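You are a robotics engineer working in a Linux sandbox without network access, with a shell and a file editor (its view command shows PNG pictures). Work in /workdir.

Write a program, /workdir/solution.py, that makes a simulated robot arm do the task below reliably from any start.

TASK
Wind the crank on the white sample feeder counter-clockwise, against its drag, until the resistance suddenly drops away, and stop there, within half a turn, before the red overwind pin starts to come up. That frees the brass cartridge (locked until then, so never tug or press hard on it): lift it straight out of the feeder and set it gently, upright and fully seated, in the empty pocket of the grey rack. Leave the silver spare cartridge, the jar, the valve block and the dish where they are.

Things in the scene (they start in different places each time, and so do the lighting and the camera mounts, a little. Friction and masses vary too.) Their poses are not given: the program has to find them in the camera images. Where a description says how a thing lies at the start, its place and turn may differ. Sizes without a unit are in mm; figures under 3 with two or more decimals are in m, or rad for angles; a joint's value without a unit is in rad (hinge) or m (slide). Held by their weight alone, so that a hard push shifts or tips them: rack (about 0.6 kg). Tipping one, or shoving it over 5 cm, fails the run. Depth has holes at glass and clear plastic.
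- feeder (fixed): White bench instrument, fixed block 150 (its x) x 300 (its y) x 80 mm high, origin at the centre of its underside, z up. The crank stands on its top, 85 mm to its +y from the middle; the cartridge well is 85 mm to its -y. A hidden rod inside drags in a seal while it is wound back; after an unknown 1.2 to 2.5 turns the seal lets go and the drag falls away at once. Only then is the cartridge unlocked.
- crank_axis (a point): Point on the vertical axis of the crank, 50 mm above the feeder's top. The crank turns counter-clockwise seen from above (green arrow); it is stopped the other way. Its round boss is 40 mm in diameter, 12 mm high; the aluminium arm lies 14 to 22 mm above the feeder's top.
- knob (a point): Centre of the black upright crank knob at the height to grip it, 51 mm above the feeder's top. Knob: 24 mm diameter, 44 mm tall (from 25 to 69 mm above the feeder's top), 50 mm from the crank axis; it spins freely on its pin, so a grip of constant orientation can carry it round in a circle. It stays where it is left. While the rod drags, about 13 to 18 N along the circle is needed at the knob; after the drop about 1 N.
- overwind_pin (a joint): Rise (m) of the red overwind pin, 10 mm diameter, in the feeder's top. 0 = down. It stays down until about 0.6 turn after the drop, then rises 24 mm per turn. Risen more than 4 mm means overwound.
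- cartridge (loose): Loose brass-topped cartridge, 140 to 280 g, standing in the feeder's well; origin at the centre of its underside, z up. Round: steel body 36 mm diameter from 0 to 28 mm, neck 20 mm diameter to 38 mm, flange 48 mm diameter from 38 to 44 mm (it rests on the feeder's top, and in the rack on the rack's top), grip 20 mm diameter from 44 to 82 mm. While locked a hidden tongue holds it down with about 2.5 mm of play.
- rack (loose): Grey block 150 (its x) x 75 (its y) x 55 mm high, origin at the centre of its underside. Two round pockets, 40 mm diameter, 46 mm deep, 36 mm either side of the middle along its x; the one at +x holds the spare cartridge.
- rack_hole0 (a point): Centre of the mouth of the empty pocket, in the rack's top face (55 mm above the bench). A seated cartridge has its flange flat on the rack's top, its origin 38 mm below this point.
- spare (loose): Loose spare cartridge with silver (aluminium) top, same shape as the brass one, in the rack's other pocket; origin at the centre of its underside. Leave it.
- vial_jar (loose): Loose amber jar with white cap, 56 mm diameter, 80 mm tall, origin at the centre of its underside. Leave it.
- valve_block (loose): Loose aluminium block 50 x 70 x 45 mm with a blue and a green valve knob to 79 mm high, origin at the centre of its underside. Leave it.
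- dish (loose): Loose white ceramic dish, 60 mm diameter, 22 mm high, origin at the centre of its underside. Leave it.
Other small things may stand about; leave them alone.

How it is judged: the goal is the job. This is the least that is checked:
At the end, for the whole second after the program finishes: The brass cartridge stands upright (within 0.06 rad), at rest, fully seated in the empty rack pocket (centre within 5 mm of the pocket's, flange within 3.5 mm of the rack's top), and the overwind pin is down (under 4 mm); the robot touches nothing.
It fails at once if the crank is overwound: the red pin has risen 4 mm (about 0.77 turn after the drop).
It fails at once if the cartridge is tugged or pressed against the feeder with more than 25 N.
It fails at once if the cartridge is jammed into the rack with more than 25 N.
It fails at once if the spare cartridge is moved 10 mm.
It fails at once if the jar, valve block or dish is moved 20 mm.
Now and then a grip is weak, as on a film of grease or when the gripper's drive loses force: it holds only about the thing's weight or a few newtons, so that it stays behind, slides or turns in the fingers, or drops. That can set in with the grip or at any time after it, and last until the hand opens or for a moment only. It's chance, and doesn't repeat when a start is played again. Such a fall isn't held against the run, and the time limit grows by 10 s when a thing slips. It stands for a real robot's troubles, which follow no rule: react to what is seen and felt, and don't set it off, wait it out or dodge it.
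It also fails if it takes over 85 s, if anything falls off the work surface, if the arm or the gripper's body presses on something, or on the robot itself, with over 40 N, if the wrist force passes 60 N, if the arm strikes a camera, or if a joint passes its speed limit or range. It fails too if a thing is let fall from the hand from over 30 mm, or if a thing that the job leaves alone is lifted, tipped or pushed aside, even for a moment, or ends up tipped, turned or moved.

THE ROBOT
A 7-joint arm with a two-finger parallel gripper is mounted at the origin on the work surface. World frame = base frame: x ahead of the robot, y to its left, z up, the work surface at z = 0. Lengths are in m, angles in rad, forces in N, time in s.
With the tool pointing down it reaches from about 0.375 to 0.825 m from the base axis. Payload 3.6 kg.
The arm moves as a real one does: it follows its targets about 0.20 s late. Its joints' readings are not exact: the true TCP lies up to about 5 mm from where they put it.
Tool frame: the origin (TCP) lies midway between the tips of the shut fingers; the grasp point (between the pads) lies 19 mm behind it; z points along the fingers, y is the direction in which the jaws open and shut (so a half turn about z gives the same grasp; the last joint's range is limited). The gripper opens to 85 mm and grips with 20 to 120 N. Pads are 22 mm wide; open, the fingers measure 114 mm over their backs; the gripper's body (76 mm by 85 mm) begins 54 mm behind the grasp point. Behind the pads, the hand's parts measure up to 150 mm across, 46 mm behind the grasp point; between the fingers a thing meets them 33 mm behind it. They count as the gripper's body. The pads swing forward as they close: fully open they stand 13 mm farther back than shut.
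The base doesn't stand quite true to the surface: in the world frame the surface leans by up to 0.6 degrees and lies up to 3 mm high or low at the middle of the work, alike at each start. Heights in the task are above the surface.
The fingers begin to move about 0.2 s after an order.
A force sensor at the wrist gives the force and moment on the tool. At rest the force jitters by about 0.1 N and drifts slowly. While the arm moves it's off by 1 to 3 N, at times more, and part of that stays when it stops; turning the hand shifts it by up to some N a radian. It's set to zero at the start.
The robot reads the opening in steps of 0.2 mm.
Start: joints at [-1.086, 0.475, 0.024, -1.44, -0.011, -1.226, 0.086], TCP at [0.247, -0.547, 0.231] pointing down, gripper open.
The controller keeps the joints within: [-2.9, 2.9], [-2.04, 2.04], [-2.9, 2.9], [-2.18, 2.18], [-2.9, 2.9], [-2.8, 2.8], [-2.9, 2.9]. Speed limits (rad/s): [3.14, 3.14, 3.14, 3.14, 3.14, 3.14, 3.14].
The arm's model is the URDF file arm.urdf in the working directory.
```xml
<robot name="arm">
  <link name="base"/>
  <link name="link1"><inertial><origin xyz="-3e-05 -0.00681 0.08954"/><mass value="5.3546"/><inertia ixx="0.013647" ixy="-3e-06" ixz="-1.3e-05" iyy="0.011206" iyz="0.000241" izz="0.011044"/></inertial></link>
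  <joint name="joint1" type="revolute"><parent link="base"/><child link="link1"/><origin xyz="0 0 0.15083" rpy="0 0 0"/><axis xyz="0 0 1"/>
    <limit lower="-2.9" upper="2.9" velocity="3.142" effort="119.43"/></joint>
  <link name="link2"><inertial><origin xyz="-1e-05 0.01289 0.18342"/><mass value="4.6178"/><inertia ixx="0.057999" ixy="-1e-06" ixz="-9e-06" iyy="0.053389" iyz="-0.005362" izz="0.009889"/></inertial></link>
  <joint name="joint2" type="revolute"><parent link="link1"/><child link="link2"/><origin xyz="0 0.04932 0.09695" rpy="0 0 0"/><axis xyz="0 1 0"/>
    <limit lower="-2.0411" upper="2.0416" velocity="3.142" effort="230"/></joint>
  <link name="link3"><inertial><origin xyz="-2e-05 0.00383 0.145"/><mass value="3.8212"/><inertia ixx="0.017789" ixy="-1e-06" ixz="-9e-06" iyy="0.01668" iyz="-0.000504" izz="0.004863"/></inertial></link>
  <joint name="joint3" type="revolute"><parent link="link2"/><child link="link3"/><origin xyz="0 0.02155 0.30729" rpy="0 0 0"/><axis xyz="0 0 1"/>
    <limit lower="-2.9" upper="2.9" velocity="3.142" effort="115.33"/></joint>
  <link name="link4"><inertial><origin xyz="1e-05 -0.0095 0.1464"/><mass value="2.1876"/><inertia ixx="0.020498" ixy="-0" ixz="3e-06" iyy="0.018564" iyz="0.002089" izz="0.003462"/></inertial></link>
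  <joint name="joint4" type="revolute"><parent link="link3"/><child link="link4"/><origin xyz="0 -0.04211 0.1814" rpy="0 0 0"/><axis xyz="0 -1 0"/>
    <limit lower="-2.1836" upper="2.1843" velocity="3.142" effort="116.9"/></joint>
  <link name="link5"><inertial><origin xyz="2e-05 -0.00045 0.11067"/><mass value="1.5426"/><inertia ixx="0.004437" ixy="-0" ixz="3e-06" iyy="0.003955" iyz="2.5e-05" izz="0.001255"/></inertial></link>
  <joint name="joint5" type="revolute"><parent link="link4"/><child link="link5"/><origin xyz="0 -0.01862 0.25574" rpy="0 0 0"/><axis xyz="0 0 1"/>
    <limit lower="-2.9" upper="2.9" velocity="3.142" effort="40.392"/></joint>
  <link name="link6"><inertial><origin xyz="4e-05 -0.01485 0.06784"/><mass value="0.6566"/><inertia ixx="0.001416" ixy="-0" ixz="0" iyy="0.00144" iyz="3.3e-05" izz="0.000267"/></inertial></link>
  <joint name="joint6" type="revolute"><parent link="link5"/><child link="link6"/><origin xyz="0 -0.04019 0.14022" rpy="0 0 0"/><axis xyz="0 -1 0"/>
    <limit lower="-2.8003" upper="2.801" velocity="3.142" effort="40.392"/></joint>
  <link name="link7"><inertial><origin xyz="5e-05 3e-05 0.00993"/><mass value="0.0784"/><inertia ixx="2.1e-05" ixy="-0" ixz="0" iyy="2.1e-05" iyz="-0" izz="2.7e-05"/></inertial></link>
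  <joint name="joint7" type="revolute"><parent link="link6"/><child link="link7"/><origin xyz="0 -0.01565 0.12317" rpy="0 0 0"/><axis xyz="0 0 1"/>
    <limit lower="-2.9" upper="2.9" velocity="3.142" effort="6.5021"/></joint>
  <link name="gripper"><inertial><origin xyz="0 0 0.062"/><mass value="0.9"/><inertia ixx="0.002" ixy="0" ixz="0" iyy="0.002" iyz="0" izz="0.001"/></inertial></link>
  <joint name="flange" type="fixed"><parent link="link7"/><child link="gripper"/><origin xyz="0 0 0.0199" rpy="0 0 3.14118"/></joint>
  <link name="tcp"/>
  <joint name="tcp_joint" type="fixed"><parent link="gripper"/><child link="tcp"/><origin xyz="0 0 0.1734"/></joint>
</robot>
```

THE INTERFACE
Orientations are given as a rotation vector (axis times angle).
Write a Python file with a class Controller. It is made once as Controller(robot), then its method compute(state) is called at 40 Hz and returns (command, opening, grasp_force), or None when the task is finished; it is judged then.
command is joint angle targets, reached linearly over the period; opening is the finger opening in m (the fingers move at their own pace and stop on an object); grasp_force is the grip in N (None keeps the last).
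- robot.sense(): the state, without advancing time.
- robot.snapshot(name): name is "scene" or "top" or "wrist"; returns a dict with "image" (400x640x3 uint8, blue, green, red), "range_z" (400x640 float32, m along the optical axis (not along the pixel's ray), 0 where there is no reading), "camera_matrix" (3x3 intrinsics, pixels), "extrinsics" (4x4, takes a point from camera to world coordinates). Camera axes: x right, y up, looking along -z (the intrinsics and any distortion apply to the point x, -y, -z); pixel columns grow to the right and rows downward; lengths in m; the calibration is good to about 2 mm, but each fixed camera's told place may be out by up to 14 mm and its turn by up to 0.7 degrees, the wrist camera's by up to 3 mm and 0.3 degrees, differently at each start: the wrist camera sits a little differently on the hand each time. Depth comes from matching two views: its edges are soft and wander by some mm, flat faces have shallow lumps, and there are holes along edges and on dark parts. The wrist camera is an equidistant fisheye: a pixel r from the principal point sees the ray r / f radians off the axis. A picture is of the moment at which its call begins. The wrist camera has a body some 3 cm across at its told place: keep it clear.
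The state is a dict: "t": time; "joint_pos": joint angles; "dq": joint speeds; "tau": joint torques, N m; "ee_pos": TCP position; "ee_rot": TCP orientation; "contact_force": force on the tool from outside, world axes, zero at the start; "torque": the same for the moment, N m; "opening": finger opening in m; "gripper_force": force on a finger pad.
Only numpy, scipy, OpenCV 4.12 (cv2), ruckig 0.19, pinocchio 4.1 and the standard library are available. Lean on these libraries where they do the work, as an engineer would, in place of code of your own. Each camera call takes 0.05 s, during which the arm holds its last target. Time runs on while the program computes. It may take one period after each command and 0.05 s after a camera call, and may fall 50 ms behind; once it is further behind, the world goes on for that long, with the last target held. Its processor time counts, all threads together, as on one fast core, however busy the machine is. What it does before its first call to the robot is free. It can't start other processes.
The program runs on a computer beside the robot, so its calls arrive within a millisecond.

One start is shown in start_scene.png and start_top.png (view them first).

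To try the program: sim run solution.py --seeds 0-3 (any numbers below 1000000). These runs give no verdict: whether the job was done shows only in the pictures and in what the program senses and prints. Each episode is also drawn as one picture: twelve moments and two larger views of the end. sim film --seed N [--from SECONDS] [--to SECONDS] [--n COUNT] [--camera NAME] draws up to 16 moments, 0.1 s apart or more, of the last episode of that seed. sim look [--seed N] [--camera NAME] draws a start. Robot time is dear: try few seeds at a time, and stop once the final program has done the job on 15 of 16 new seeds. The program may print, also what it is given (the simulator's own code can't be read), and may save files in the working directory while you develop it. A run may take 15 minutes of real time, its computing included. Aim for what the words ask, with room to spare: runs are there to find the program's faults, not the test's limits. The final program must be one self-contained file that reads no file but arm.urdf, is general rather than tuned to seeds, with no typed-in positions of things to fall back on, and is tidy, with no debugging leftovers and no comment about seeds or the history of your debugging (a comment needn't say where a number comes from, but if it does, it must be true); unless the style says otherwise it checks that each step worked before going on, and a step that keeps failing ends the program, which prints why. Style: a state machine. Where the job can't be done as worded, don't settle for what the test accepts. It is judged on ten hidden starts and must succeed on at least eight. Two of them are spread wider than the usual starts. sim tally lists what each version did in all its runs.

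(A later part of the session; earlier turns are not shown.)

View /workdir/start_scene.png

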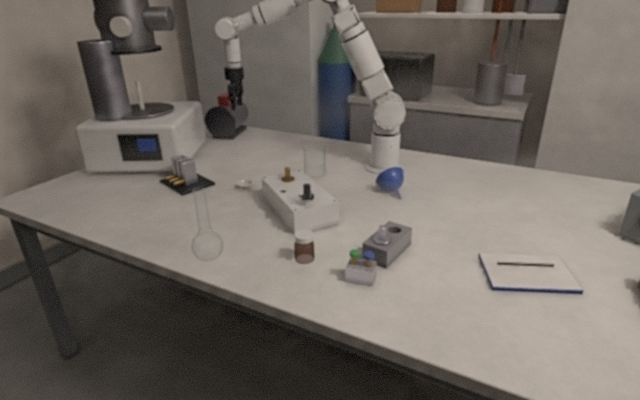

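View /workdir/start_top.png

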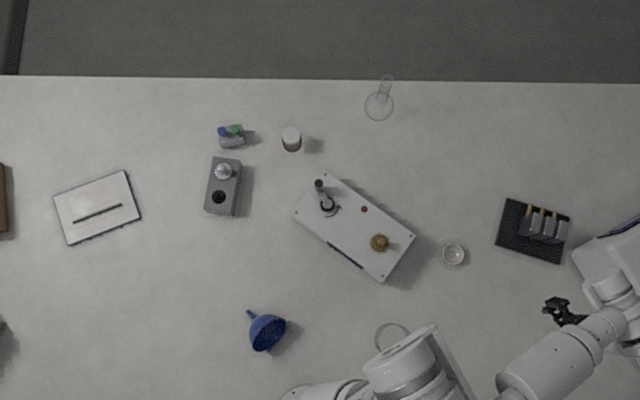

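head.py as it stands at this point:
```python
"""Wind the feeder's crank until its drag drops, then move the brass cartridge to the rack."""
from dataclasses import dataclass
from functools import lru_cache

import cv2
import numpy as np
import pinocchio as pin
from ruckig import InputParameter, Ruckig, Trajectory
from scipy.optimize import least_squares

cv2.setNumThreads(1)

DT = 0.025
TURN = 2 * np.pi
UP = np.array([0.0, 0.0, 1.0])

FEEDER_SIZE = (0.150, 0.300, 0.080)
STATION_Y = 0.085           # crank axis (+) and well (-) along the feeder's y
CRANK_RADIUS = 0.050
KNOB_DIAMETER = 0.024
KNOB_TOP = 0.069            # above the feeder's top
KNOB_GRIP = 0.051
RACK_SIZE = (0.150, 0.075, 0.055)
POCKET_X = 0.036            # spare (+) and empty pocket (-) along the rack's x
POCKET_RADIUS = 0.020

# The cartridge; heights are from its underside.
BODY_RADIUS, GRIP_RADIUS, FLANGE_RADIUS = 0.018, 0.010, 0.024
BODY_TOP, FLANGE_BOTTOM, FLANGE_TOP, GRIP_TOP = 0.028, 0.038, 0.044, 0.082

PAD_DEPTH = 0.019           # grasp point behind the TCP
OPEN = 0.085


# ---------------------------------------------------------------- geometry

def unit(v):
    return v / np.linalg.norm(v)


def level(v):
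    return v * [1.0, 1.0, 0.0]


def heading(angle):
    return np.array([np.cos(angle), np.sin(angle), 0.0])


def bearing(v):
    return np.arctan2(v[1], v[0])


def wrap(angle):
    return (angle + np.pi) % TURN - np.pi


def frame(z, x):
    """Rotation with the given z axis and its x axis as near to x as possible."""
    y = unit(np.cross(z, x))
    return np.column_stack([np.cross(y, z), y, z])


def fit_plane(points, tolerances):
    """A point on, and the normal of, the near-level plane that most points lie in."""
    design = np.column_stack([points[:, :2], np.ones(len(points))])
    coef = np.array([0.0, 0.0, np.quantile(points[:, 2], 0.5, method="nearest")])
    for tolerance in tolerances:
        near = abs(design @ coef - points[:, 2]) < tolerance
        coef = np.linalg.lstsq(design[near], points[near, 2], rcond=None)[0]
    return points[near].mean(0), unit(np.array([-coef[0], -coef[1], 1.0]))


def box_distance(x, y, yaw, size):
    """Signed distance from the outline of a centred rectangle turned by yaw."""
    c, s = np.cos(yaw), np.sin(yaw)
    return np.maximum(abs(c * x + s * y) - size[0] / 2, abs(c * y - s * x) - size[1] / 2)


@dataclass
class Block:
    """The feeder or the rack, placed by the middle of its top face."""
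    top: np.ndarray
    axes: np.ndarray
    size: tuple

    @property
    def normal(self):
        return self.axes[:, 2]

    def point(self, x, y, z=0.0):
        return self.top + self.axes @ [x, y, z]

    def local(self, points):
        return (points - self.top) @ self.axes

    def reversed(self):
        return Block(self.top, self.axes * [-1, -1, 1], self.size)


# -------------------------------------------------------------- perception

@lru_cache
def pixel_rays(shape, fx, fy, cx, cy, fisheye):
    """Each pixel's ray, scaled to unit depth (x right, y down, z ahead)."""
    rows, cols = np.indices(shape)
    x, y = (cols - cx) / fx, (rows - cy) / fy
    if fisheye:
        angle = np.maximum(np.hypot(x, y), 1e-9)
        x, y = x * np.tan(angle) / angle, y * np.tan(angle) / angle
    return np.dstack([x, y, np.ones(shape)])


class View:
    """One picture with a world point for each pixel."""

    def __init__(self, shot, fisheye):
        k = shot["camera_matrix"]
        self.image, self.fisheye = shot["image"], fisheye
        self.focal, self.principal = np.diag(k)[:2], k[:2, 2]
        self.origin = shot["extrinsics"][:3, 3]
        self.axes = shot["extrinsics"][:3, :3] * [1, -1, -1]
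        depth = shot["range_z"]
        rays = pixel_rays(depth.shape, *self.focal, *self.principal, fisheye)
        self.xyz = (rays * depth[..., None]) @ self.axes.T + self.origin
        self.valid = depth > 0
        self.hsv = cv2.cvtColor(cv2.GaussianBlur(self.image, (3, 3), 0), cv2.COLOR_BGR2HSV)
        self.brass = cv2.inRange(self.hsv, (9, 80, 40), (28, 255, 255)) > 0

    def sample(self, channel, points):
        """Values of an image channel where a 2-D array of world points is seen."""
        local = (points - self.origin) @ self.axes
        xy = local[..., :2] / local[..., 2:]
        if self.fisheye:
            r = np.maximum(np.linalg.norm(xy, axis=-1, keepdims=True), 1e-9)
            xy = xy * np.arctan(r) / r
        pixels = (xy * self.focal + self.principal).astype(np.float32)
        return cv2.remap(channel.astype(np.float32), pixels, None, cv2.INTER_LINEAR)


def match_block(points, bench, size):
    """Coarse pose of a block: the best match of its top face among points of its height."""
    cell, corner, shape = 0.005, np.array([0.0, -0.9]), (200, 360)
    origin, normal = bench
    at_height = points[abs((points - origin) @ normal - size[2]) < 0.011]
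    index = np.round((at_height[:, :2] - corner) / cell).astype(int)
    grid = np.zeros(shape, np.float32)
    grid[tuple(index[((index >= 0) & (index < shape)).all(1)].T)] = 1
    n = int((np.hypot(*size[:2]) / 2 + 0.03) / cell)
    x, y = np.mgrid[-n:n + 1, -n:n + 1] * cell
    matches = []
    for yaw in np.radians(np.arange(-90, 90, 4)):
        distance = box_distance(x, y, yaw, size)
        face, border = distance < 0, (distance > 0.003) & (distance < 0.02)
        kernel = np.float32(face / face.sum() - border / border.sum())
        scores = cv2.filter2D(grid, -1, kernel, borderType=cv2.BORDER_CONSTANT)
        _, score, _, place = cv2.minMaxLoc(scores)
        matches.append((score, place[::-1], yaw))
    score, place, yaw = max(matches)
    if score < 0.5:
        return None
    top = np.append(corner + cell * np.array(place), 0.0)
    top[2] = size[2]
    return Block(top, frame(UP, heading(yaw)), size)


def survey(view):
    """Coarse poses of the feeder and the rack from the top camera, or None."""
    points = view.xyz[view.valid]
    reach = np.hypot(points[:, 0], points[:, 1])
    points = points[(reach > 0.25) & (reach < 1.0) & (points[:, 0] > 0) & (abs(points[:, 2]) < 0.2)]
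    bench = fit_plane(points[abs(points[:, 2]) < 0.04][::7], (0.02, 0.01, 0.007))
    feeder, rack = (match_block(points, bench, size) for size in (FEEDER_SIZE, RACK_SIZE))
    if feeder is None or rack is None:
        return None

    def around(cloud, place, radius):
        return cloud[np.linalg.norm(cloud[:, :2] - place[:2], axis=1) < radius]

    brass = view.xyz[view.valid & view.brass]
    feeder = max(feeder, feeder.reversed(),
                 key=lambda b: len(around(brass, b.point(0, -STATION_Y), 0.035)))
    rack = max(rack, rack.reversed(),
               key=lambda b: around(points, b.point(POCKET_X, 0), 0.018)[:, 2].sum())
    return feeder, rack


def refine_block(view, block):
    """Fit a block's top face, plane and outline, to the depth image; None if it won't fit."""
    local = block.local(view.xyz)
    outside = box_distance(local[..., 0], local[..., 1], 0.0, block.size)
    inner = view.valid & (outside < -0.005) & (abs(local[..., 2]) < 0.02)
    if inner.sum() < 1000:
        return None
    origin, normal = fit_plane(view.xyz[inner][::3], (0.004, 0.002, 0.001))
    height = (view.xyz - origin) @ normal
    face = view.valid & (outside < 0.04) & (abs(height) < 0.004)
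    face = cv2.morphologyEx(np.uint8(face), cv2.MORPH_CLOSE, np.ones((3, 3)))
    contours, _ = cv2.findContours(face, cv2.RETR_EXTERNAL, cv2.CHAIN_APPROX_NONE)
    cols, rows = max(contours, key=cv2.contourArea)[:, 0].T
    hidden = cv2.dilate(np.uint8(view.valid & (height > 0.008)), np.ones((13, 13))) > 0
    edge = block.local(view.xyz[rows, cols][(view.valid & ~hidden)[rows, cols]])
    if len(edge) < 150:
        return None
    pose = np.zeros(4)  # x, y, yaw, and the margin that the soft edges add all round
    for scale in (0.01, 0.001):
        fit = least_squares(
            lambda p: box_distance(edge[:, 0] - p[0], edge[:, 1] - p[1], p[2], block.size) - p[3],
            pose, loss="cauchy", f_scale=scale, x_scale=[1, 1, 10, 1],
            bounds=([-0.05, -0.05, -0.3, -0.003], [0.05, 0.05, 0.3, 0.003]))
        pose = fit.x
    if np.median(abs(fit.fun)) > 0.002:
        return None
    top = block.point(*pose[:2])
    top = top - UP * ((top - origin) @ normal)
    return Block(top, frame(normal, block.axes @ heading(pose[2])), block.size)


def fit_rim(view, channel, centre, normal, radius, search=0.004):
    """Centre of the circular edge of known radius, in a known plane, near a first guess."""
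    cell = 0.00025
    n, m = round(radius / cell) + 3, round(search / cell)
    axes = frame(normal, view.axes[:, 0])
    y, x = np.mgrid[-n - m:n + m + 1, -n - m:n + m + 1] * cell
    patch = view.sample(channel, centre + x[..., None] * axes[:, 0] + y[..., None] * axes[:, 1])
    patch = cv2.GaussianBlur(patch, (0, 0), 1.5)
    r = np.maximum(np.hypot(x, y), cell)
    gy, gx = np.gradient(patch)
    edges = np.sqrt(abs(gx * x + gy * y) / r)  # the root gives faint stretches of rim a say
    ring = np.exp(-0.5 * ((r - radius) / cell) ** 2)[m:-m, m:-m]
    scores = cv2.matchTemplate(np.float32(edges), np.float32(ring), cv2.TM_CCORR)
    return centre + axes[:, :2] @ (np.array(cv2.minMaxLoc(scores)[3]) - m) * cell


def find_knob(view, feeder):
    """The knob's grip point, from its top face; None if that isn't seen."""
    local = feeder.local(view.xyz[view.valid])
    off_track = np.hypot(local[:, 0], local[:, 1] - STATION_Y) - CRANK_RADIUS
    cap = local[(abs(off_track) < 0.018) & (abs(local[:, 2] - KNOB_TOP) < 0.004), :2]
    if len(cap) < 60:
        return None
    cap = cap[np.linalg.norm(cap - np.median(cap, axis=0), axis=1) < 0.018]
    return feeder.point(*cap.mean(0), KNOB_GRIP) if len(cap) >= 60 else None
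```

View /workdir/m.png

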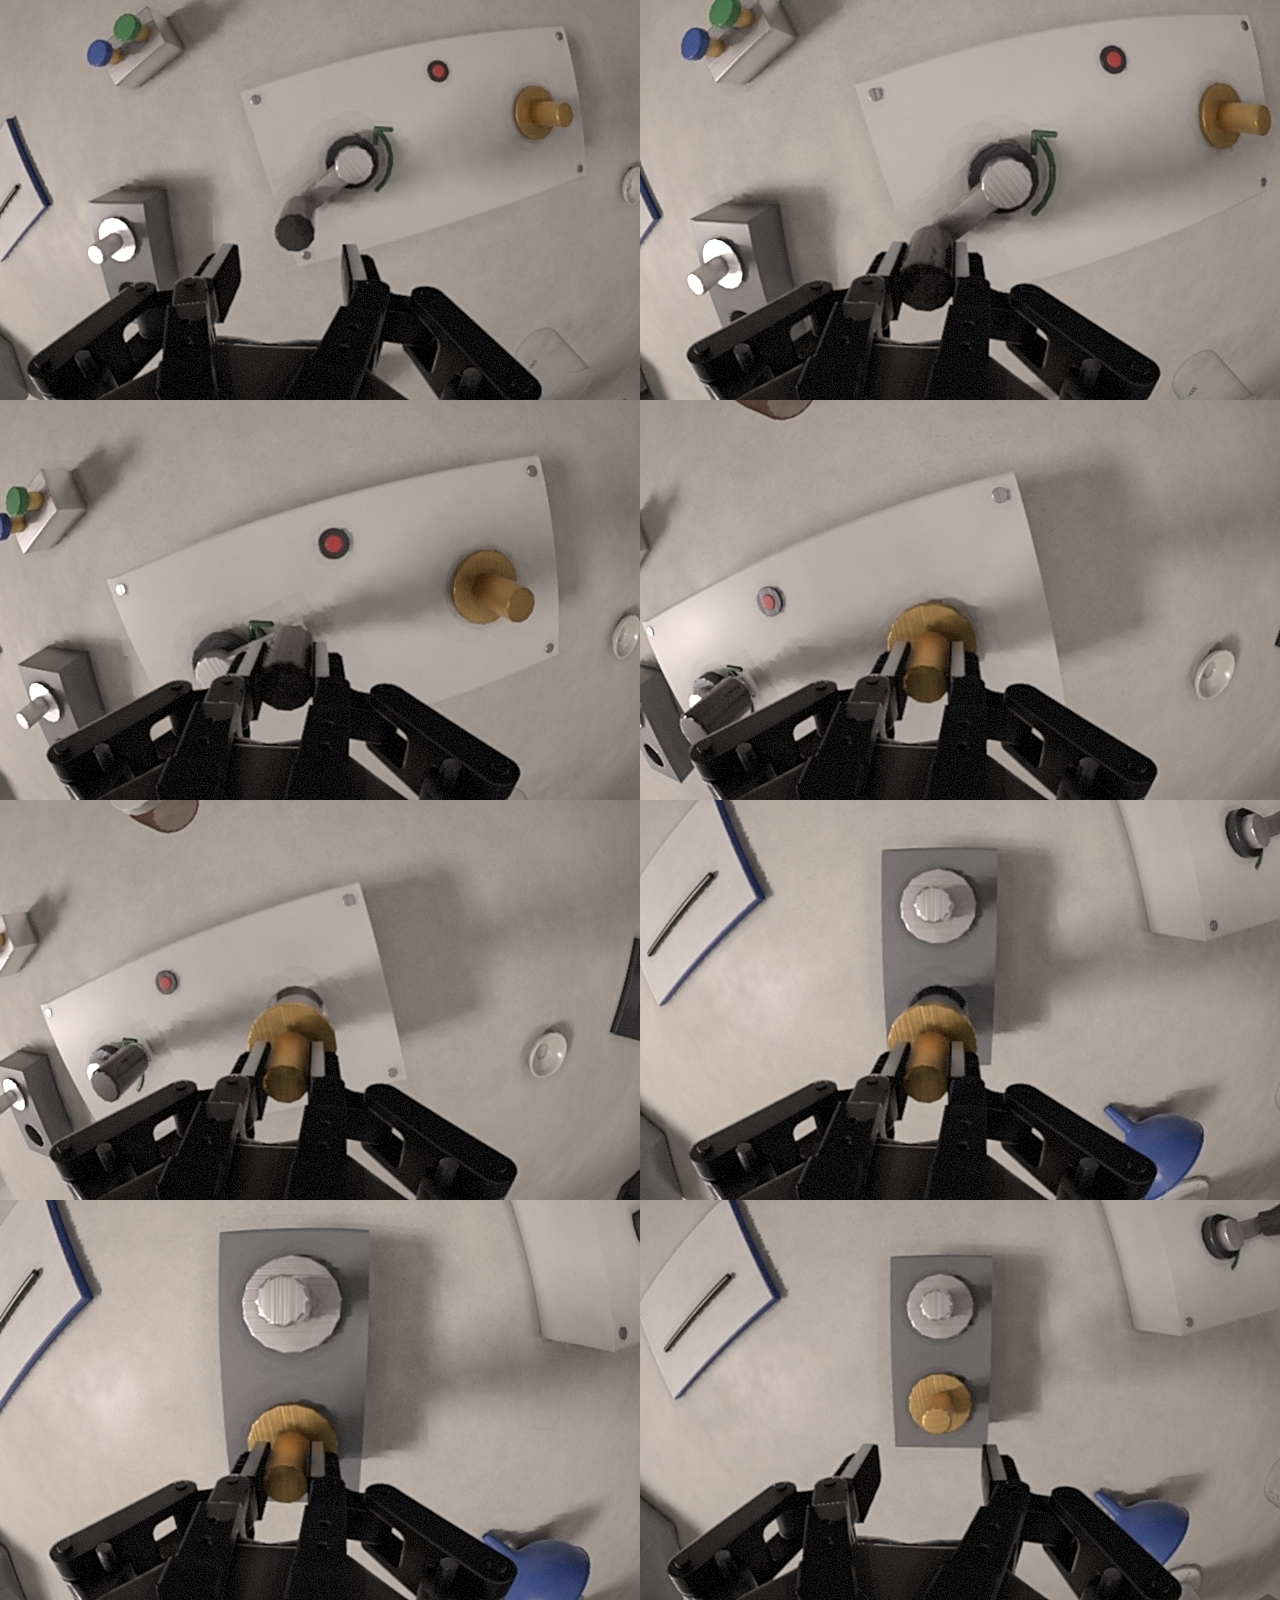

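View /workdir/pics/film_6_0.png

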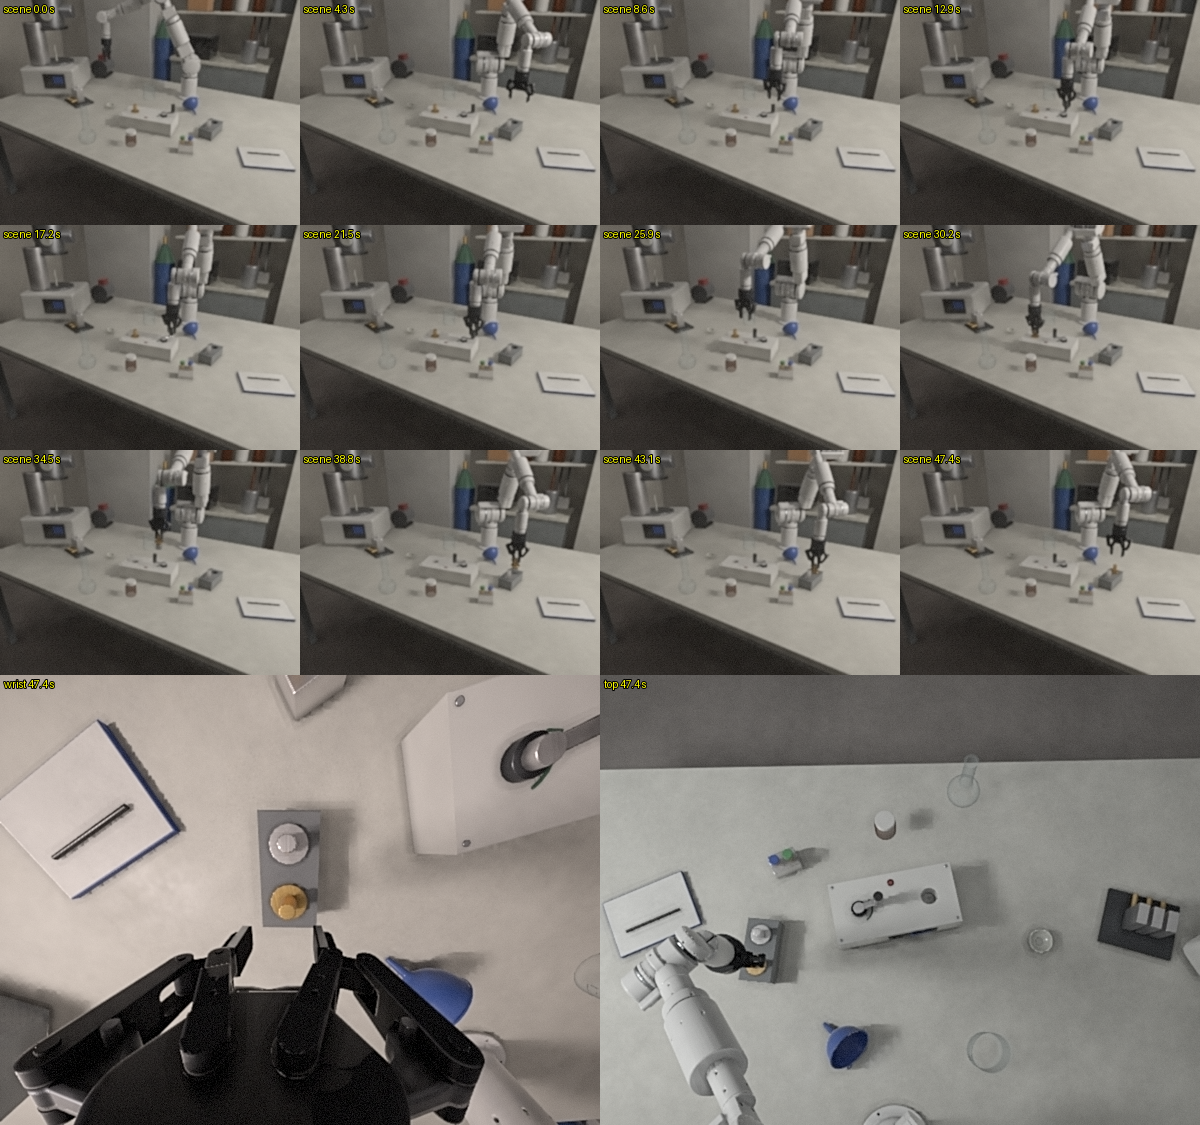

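```bash
cd /workdir; cat > cart.py <<'E'


@dataclass
class Cartridge:
    """A cartridge's pose: the middle of its flange's top face, and its axis towards the grip."""
    flange: np.ndarray
    axis: np.ndarray

    def point(self, height):
        return self.flange + (height - FLANGE_TOP) * self.axis

    def moved(self, pos, rot):
        return Cartridge(pos + rot @ self.flange, rot @ self.axis)

    def seen_from(self, pos, rot):
        return Cartridge((self.flange - pos) @ rot, self.axis @ rot)

    def distance(self, points):
        """Signed distance of points from its surface."""
        offset = points - self.point(0.0)
        height = offset @ self.axis
        r = np.linalg.norm(offset - height[:, None] * self.axis, axis=1)
        parts = []
        for radius, low, high in ((BODY_RADIUS, 0.0, BODY_TOP), (GRIP_RADIUS, BODY_TOP, GRIP_TOP),
                                  (FLANGE_RADIUS, FLANGE_BOTTOM, FLANGE_TOP)):
            out = np.array([r - radius, np.maximum(low - height, height - high)])
            parts.append(np.hypot(*np.maximum(out, 0)) + np.minimum(out.max(0), 0))
        return np.min(parts, axis=0)


def fit_cartridge(points, guess):
    """Fit the cartridge's shape to points; returns the pose and the share of points on it."""
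    across = null_space(guess.axis[None])

    def pose(p):
        return Cartridge(guess.flange + p[:3], unit(guess.axis + across @ p[3:]))

    points = points[::1 + len(points) // 500]
    p = np.zeros(5)
    for scale in (0.005, 0.0005):
        fit = least_squares(lambda p: 1e3 * pose(p).distance(points), p, loss="cauchy",
                            f_scale=1e3 * scale, x_scale=[0.01] * 3 + [0.3] * 2,
                            ftol=1e-3, max_nfev=20)
        p = fit.x
    return pose(p), np.mean(abs(fit.fun) < 2.0)
E
sed -i 's/^from scipy.optimize/from scipy.linalg import null_space\nfrom scipy.optimize/' head.py
cat head.py cart.py > lib.py
cat > t3.py <<'E'
from lib import *
import pickle,glob,sys,time
np.set_printoptions(precision=1,suppress=True,linewidth=170)
class U(pickle.Unpickler):
    def find_class(s,m,n): return Block if n=='Block' else super().find_class(m,n)
S,L,F=U(open(glob.glob('data/p2_*')[0],'rb')).load()
ims=[]
for n in ['cart','cart1','cart2','held','held2','held3','seated','end']:
    sh,st=S[n];v=View(sh,True);R=pin.exp3(st['ee_rot']);p=st['ee_pos']
    for er in (3,7):
        m=cv2.erode(np.uint8(v.brass),np.ones((er,er)))>0
        P=v.xyz[m&v.valid];P=P[np.linalg.norm(level(P-p),axis=1)<.06]
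        t=time.process_time();c,q=fit_cartridge(P,Cartridge(np.median(P,0),UP));t=time.process_time()-t
        r=fit_rim(v,v.hsv[...,1],c.flange,c.axis,.024)
        l=c.seen_from(p,R);print(n,er,len(P),l.flange*1e3,np.degrees(l.axis[:2]),round(q,2),(r-p)@R*1e3,r*1e3,round(t,3))
    if n in('held','held3'):
        z=((v.xyz-p)@R)[...,2];h=cv2.applyColorMap(np.uint8(np.clip((.02-z)/.06,0,1)*255),cv2.COLORMAP_TURBO);h[~v.valid]=0
        ims.append(np.hstack([cv2.resize(i[180:320,220:360],None,fx=3,fy=3,interpolation=0) for i in(v.image,h,v.image*v.brass[...,None])]))
cv2.imwrite('m.png',np.vstack(ims))
# hand shape in tool frame
for n in('knob0','held','rack'):
  sh,st=S[n];v=View(sh,True);l=(v.xyz[v.valid&(v.hsv[...,2]<45)]-st['ee_pos'])@pin.exp3(st['ee_rot']);l=l[(abs(l[:,0])<.05)&(abs(l[:,1])<.1)]
  print(n,st['opening'])
  for z in np.arange(0,-.11,-.01):
    k=l[(l[:,2]<z)&(l[:,2]>z-.01)]
    if len(k)>20:print(round(z*1e3),np.quantile(k[:,0],.99)*1e3//1,np.quantile(abs(k[:,1]),.995)*1e3//1)
E
OMP_NUM_THREADS=1 python3 t3.py
```

View /workdir/m.png

```text
cart 3 2699 [28.4  2.4 94.1] [0.4 0.8] 0.97 [29.4  3.1 94.1] [562.  -92.8  82.2] 0.011
cart 7 2242 [28.6  3.1 94.2] [-0.1 -0. ] 0.96 [29.4  3.1 94.2] [562.  -92.8  82.2] 0.01
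cart1 3 6133 [-0.7  0.2  7.3] [0.6 0.8] 0.99 [0.6 0.5 7.3] [562.7 -93.4  82.2] 0.013
cart1 7 5409 [-0.5  0.5  7.4] [0.1 0.4] 1.0 [0.5 0.5 7.4] [562.7 -93.4  82.2] 0.011
cart2 3 4764 [-0.4  1.   7.2] [0.3 0.5] 0.99 [0.6 0.5 7.2] [562.7 -93.3  82.2] 0.008
cart2 7 3931 [-0.1  1.2  1.5] [-1.   0.3] 0.78 [2.2 1.5 1.4] [564.2 -94.5  87.9] 0.025
held 3 4664 [-0.6  1.   7.2] [0.6 0.1] 0.99 [-0.1  0.2  7.2] [562.4 -93.7 133.9] 0.018
held 7 3843 [-0.2  1.   1.4] [-0.6  0.1] 0.79 [ 2.  -0.   1.4] [564.6 -93.8 139.8] 0.028
held2 3 4614 [-0.1  1.1  1.5] [-0.7  0.3] 0.77 [1.9 0.8 1.5] [408.9 318.8 214.9] 0.015
held2 7 3762 [0.1 1.1 1.6] [-1.1  0.2] 0.79 [2.1 0.6 1.5] [409.1 319.  214.8] 0.015
held3 3 4773 [-0.4  1.1  7.2] [0.3 0.3] 0.97 [0.9 0.4 7.2] [408.1 319.8 108.7] 0.012
held3 7 3960 [-0.4  1.   7.2] [0.2 0.3] 0.99 [0.9 0.5 7.2] [408.1 319.6 108.7] 0.011
seated 3 4890 [-0.5  1.   7.1] [0.4 0.4] 0.97 [0.8 1.  7.1] [407.9 319.2  60.2] 0.009
seated 7 4045 [-0.5  1.2  7.1] [0.4 0.2] 0.98 [0.7 1.  7.1] [407.9 319.2  60.2] 0.008
end 3 2834 [ 0.1  1.  84.9] [-0.1  0.2] 0.98 [ 1.6  1.7 84.9] [407.5 318.7  60.3] 0.007
end 7 2367 [ 0.4  0.8 84.8] [-0.6 -0. ] 0.98 [ 1.7  1.8 84.8] [407.5 318.6  60.4] 0.007
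knob0 0.050096
0 7.0 42.0
-10 9.0 40.0
-20 9.0 40.0
-30 9.0 59.0
-40 11.0 59.0
-50 12.0 57.0
-60 14.0 60.0
-70 16.0 61.0
-80 16.0 64.0
-90 18.0 66.0
-100 18.0 67.0
held 0.018848
0 8.0 23.0
-10 9.0 23.0
-20 9.0 23.0
-30 9.0 22.0
-40 12.0 43.0
-50 11.0 46.0
-60 15.0 53.0
-70 16.0 58.0
-80 16.0 62.0
-90 18.0 63.0
-100 18.0 58.0
rack 0.085064
-10 8.0 62.0
-20 9.0 63.0
-30 9.0 60.0
-40 9.0 83.0
-50 11.0 78.0
-60 11.0 74.0
-70 15.0 73.0
-80 16.0 71.0
-90 18.0 71.0
-100 18.0 75.0
```

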